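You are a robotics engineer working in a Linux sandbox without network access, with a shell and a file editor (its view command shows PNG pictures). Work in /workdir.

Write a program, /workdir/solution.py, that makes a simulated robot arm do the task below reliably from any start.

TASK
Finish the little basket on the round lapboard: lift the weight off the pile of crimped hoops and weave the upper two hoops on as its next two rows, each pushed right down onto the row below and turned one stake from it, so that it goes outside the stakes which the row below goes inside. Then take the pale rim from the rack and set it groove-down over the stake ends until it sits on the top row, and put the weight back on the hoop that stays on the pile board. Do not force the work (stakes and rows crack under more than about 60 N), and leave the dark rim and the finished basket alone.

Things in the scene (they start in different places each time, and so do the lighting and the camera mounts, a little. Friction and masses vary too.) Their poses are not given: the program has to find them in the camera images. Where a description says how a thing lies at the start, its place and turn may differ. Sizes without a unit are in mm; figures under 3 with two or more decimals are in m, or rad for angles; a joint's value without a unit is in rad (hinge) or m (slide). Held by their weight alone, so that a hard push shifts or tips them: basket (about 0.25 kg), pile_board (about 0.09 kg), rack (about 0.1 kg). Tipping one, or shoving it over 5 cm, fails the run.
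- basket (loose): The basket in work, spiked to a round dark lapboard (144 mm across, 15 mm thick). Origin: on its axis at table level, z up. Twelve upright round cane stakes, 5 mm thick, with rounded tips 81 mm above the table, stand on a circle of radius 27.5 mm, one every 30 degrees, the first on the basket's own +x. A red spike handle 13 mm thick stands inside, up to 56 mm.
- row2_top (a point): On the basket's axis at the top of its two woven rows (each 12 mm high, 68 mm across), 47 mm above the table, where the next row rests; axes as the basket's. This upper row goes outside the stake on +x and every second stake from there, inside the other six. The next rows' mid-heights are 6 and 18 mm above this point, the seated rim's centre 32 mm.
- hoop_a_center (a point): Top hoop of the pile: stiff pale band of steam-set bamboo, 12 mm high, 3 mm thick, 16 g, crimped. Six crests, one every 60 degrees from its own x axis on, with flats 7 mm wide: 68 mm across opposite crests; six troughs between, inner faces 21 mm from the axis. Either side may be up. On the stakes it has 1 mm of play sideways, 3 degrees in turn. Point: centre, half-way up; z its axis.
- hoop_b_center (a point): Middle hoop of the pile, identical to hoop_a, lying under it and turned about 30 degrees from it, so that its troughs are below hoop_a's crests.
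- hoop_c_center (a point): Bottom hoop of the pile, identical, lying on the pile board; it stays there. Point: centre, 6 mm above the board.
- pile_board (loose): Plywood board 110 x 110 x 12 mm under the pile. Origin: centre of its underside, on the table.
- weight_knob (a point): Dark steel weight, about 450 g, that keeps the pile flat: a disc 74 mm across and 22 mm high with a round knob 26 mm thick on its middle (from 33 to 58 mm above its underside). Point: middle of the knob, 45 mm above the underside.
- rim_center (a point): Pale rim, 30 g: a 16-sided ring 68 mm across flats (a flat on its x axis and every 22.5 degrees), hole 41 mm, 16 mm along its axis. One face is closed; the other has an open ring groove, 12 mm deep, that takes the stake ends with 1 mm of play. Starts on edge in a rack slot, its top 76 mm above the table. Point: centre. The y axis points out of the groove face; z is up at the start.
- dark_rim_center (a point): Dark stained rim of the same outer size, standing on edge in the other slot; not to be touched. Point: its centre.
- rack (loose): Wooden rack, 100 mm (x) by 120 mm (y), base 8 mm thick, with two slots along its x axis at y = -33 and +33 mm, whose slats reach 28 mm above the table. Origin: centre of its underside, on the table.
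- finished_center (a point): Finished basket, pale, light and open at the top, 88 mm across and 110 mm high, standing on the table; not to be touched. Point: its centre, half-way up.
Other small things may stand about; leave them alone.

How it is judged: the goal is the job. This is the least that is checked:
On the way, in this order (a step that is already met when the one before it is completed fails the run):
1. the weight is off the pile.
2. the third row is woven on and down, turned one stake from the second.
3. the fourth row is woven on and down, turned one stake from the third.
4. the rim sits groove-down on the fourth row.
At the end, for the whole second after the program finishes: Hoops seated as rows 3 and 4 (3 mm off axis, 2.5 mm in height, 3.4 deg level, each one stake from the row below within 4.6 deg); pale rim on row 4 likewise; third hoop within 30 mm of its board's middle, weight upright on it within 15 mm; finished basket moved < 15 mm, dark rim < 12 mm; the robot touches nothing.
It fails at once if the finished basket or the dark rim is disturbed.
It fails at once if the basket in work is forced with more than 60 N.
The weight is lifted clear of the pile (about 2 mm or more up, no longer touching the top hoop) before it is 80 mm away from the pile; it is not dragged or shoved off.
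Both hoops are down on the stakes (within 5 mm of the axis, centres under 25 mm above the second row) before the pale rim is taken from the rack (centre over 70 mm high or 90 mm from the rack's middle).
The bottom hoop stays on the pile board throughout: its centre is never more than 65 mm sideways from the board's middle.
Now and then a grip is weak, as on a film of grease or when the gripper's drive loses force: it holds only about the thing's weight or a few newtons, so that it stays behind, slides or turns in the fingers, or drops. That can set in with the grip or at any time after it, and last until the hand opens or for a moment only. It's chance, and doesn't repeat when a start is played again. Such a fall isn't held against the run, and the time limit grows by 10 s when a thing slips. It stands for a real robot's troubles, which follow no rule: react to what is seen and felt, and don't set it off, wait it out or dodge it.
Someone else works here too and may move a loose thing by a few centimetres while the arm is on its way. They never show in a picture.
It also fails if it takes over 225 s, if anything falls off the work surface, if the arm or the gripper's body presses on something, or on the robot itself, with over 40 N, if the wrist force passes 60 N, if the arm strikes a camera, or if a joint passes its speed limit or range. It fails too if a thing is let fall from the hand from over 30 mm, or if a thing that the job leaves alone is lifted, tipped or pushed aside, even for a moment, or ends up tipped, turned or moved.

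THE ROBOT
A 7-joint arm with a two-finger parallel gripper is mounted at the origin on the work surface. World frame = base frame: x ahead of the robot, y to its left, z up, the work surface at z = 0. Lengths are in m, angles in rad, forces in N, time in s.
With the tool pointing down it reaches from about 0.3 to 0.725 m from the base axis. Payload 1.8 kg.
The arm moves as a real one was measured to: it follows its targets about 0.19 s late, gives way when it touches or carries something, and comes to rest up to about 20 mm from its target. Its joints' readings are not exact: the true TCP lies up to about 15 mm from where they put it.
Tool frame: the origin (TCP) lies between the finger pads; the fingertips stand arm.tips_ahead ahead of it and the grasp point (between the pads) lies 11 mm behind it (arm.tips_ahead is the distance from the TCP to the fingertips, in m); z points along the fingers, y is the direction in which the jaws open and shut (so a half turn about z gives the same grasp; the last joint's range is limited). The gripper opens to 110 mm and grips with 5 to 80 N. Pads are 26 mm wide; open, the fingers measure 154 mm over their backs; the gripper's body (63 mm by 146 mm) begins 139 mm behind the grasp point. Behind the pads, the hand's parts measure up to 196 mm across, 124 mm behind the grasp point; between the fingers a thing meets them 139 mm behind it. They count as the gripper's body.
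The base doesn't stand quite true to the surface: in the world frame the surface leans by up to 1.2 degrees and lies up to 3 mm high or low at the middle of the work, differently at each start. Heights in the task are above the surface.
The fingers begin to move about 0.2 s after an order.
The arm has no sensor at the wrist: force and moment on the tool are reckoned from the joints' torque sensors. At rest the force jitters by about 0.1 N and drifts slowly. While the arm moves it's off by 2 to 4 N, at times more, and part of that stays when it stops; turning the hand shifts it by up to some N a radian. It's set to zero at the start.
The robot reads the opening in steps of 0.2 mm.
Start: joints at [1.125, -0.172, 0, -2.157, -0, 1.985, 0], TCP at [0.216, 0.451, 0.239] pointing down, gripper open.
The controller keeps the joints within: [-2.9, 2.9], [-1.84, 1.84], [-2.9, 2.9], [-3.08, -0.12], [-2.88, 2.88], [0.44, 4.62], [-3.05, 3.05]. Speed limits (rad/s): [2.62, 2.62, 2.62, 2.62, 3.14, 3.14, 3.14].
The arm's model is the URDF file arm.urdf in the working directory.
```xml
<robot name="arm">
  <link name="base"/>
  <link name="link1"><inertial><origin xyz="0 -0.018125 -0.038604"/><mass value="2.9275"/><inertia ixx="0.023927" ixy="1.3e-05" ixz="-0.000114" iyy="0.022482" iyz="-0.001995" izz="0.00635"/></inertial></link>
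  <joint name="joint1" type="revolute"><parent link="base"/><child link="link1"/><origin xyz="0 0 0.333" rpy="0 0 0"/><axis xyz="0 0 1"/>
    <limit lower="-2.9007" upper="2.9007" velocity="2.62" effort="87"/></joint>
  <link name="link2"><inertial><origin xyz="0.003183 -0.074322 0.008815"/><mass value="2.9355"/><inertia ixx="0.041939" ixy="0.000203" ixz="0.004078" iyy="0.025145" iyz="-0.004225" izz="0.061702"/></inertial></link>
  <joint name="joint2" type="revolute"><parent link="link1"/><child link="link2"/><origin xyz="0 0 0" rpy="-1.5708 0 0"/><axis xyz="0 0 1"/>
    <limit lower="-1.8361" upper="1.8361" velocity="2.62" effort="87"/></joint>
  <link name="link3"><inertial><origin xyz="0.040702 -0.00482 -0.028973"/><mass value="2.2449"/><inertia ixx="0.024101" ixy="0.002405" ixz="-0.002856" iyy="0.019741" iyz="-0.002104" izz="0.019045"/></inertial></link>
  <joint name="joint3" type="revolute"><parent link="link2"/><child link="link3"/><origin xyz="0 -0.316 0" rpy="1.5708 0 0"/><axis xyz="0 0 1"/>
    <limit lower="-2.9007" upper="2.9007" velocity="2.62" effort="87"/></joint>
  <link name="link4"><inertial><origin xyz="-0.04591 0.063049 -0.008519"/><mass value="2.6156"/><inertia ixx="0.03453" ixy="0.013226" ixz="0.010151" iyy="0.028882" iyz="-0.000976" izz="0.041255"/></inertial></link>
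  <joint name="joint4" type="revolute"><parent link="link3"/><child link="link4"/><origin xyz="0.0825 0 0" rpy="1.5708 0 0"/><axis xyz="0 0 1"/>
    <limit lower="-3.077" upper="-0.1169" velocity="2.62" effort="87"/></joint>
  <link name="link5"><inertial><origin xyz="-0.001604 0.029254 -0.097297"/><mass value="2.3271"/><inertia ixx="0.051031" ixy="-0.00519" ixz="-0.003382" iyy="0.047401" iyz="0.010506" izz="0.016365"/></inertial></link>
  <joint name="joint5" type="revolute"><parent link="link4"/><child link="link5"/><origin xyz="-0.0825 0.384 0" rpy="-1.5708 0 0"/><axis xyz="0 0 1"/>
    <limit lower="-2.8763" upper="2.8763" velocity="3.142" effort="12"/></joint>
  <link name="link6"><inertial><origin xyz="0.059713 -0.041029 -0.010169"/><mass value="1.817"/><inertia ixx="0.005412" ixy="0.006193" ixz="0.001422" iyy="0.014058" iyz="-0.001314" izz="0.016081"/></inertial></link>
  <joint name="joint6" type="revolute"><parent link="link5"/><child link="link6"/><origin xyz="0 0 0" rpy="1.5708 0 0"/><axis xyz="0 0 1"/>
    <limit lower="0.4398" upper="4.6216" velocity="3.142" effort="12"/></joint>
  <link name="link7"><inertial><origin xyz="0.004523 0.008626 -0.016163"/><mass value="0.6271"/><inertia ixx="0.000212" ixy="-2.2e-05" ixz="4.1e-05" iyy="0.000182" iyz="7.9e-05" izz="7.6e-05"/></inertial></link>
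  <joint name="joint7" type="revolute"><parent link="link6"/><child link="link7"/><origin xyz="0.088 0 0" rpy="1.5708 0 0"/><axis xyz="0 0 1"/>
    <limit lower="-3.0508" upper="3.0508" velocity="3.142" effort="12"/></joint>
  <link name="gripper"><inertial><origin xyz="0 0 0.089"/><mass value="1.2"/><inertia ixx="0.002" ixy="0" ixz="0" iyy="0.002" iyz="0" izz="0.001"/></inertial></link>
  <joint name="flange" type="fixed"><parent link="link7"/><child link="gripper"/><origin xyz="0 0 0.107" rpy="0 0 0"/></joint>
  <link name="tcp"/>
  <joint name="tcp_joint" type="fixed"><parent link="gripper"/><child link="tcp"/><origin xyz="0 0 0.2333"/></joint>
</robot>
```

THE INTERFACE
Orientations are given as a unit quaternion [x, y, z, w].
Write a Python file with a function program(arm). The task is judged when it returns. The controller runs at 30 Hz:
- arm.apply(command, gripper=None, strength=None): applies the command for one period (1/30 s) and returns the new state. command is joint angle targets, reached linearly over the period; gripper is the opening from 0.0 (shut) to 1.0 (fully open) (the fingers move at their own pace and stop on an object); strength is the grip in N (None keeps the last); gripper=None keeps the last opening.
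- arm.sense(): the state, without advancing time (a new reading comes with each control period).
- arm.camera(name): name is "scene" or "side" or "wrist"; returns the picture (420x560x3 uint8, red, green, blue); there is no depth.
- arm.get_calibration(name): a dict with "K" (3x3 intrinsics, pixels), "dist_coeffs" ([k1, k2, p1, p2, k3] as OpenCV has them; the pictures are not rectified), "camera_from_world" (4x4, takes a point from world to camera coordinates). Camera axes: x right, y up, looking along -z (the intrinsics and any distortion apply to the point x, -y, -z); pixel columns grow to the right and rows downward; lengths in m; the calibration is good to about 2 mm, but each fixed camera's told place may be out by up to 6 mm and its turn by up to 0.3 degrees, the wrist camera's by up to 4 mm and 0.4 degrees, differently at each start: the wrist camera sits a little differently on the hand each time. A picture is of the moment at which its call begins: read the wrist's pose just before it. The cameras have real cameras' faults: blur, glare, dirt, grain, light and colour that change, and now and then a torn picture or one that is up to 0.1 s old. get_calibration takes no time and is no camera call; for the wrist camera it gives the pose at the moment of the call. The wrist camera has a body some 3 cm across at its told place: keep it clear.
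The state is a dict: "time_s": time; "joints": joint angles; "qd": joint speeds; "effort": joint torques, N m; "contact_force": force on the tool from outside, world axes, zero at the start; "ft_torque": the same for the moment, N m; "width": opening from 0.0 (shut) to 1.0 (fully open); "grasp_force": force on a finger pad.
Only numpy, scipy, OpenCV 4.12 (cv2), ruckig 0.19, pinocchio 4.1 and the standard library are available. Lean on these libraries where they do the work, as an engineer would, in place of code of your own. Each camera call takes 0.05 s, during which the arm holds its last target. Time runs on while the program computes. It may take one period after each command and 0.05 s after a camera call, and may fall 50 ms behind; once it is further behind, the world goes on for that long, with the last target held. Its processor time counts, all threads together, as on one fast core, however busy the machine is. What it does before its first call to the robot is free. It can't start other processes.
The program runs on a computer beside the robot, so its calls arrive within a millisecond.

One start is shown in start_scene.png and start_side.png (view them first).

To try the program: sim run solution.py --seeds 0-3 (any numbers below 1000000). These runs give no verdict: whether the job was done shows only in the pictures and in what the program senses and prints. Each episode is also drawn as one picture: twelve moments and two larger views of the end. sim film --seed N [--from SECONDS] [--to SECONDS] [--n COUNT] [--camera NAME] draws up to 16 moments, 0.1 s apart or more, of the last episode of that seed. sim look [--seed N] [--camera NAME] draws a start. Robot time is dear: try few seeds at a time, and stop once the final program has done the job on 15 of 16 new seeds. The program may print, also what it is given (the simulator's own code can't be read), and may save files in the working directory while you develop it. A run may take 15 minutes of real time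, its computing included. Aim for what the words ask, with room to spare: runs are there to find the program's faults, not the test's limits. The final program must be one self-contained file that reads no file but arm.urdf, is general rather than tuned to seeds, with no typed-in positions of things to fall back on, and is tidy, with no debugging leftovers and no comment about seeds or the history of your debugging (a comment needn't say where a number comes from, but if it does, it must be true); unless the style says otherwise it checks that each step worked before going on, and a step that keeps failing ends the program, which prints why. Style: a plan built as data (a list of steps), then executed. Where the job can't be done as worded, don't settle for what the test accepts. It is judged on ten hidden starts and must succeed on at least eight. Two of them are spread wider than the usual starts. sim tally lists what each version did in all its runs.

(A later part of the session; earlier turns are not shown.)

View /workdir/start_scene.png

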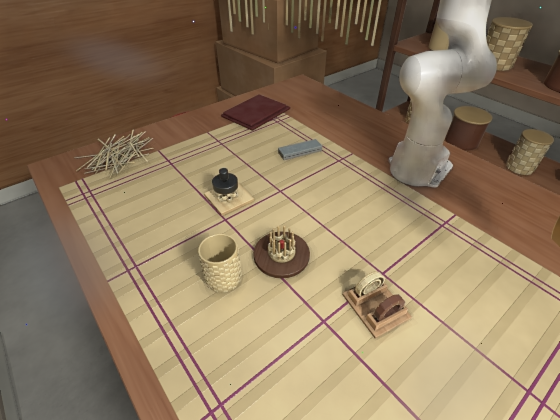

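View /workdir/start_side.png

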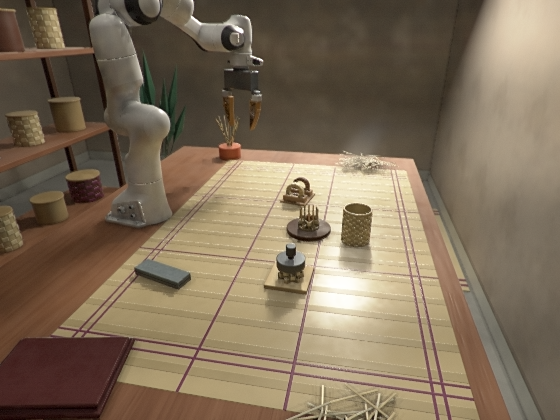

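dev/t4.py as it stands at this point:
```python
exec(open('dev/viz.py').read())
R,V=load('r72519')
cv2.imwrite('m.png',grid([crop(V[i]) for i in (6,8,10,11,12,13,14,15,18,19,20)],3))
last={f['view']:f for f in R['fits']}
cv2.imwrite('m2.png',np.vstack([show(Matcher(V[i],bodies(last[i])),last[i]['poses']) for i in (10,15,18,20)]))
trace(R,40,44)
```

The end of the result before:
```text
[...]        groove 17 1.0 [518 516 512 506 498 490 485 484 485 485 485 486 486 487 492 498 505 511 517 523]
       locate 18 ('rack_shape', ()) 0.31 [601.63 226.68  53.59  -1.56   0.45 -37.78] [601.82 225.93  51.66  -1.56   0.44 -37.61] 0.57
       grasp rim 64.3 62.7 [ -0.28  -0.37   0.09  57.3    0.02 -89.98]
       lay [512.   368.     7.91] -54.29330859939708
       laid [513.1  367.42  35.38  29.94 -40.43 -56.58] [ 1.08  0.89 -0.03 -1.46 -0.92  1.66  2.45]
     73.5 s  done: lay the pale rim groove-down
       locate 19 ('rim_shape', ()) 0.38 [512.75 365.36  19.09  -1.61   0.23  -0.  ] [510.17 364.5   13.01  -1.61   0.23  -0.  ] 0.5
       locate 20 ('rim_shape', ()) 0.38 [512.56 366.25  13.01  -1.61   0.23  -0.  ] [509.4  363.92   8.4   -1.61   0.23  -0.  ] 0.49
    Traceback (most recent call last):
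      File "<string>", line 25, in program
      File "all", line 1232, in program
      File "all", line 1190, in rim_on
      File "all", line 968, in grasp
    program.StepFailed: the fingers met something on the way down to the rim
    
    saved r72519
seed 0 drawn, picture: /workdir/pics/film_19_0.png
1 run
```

```bash
cd /workdir; wc -l src/*; cat > dev/v.py <<'E'
exec(open('dev/viz.py').read())
import sys
R,V=load(sys.argv[1]);ids=eval(sys.argv[2]);last={f['view']:f for f in R['fits']}
full=[]
for i in ids:
    im=V[i].image[...,::-1].astype(np.uint8).copy();cv2.putText(im,f'{i} t={V[i].t:.1f}',(5,20),0,.6,(255,0,0),2);full.append(im)
cv2.imwrite('m.png',grid(full,3))
S=[show(Matcher(V[i],bodies(last[i])),last[i]['poses'],340) for i in ids if i in last]
if S:cv2.imwrite('m2.png',np.vstack(S))
if len(sys.argv)>3: trace(R,*eval(sys.argv[3]))
E
python dev/v.py r72519 12,14,17,18,19,20 77,80,3
```

View /workdir/m2.png

View /workdir/pics/film_19_0.png

```text
   91 src/10_head.py
  166 src/20_shapes.py
  228 src/30_vision.py
   87 src/40_survey.py
  287 src/50_robot.py
  374 src/60_job.py
 1233 total
77.08 [507.54 363.98  34.9 ] [-1.1  -0.05 -0.49 -0.02  0.17  0.02] [-0.23 -0.73 -1.02] 96.1 0.0
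77.18 [507.68 364.3   34.2 ] [-0.95  0.28 -1.19  0.04  0.16  0.01] [ 0.03 -0.65 -1.56] 96.1 0.0
77.28 [507.97 364.26  34.55] [-0.66  0.23 -0.84  0.05  0.12  0.  ] [ 0.16 -0.62 -0.81] 96.1 0.0
77.38 [507.78 363.89  34.8 ] [-0.86 -0.13 -0.59 -0.01  0.15 -0.01] [ 0.24 -0.59 -1.08] 96.1 0.0
77.48 [507.93 363.88  35.04] [-0.71 -0.15 -0.32 -0.02  0.11 -0.03] [ 0.18 -0.24 -1.07] 96.1 0.0
77.58 [508.35 364.12  35.18] [-0.33  0.1   1.36  0.02  0.04 -0.03] [ 0.28 -0.34 -1.31] 96.1 0.0
77.68 [508.64 364.15  35.14] [-0.16  0.15  5.82  0.03 -0.01 -0.02] [-0.15 -0.45 -1.12] 96.1 0.0
77.78 [509.15 364.16  33.9 ] [ 0.2   0.18  9.58  0.02 -0.09 -0.03] [ 0.32 -0.29 -0.76] 96.1 0.0
77.88 [509.47 364.13  30.49] [ 0.39  0.17 11.17  0.01 -0.14 -0.03] [ 0.34 -1.02 -0.06] 96.1 0.0
77.98 [509.49 364.01  25.37] [ 0.27  0.07 10.95  0.   -0.13 -0.03] [ 1.17 -1.05 -0.13] 96.1 0.0
78.08 [509.8  364.28  20.61] [ 0.49  0.35  8.98  0.06 -0.13 -0.03] [-1.92 -2.96 10.19] 96.1 6.3
78.18 [510.15 364.51  20.88] [ 0.53  0.37  2.65  0.05 -0.1  -0.01] [-3.32 -3.49  8.61] 96.1 4.9
78.28 [510.3  364.4   21.61] [ 0.51  0.12 -1.03  0.01 -0.08  0.  ] [-2.6  -2.58  4.4 ] 96.1 2.6
78.38 [509.89 364.35  22.28] [ 0.14  0.05 -1.91 -0.02 -0.04 -0.03] [-0.68 -1.97  1.81] 96.1 1.2
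78.48 [509.81 364.42  22.31] [ 0.2   0.04 -7.91 -0.   -0.06 -0.03] [-0.4  -2.21  1.47] 96.1 1.2
78.58 [509.97 364.59  23.25] [  0.58   0.09 -15.42   0.02  -0.08  -0.09] [ 0.22 -1.84 -1.39] 96.1 0.2
78.68 [510.94 366.17  26.7 ] [  1.7    1.56 -18.83   0.18  -0.15  -0.17] [-0.29 -0.88 -2.29] 96.1 0.0
78.78 [511.27 367.39  33.07] [  2.09   2.75 -14.82   0.28  -0.1   -0.16] [ 0.72 -0.22 -0.95] 96.1 0.0
78.88 [510.78 367.11  40.44] [ 1.6   2.47 -7.55  0.25 -0.1  -0.12] [-0.   -0.27 -1.07] 96.1 0.0
78.98 [510.74 366.55  46.32] [ 1.56  1.91 -1.68  0.17 -0.19 -0.1 ] [ 0.09  0.07 -0.66] 96.1 0.0
79.08 [510.7  366.16  49.18] [ 1.52  1.52  1.19  0.11 -0.24 -0.07] [ 0.71 -0.25 -0.33] 96.1 0.0
79.18 [510.38 365.78  49.5 ] [ 1.2   1.14  1.51  0.07 -0.21 -0.05] [ 0.64 -0.15 -0.59] 96.1 0.0
```

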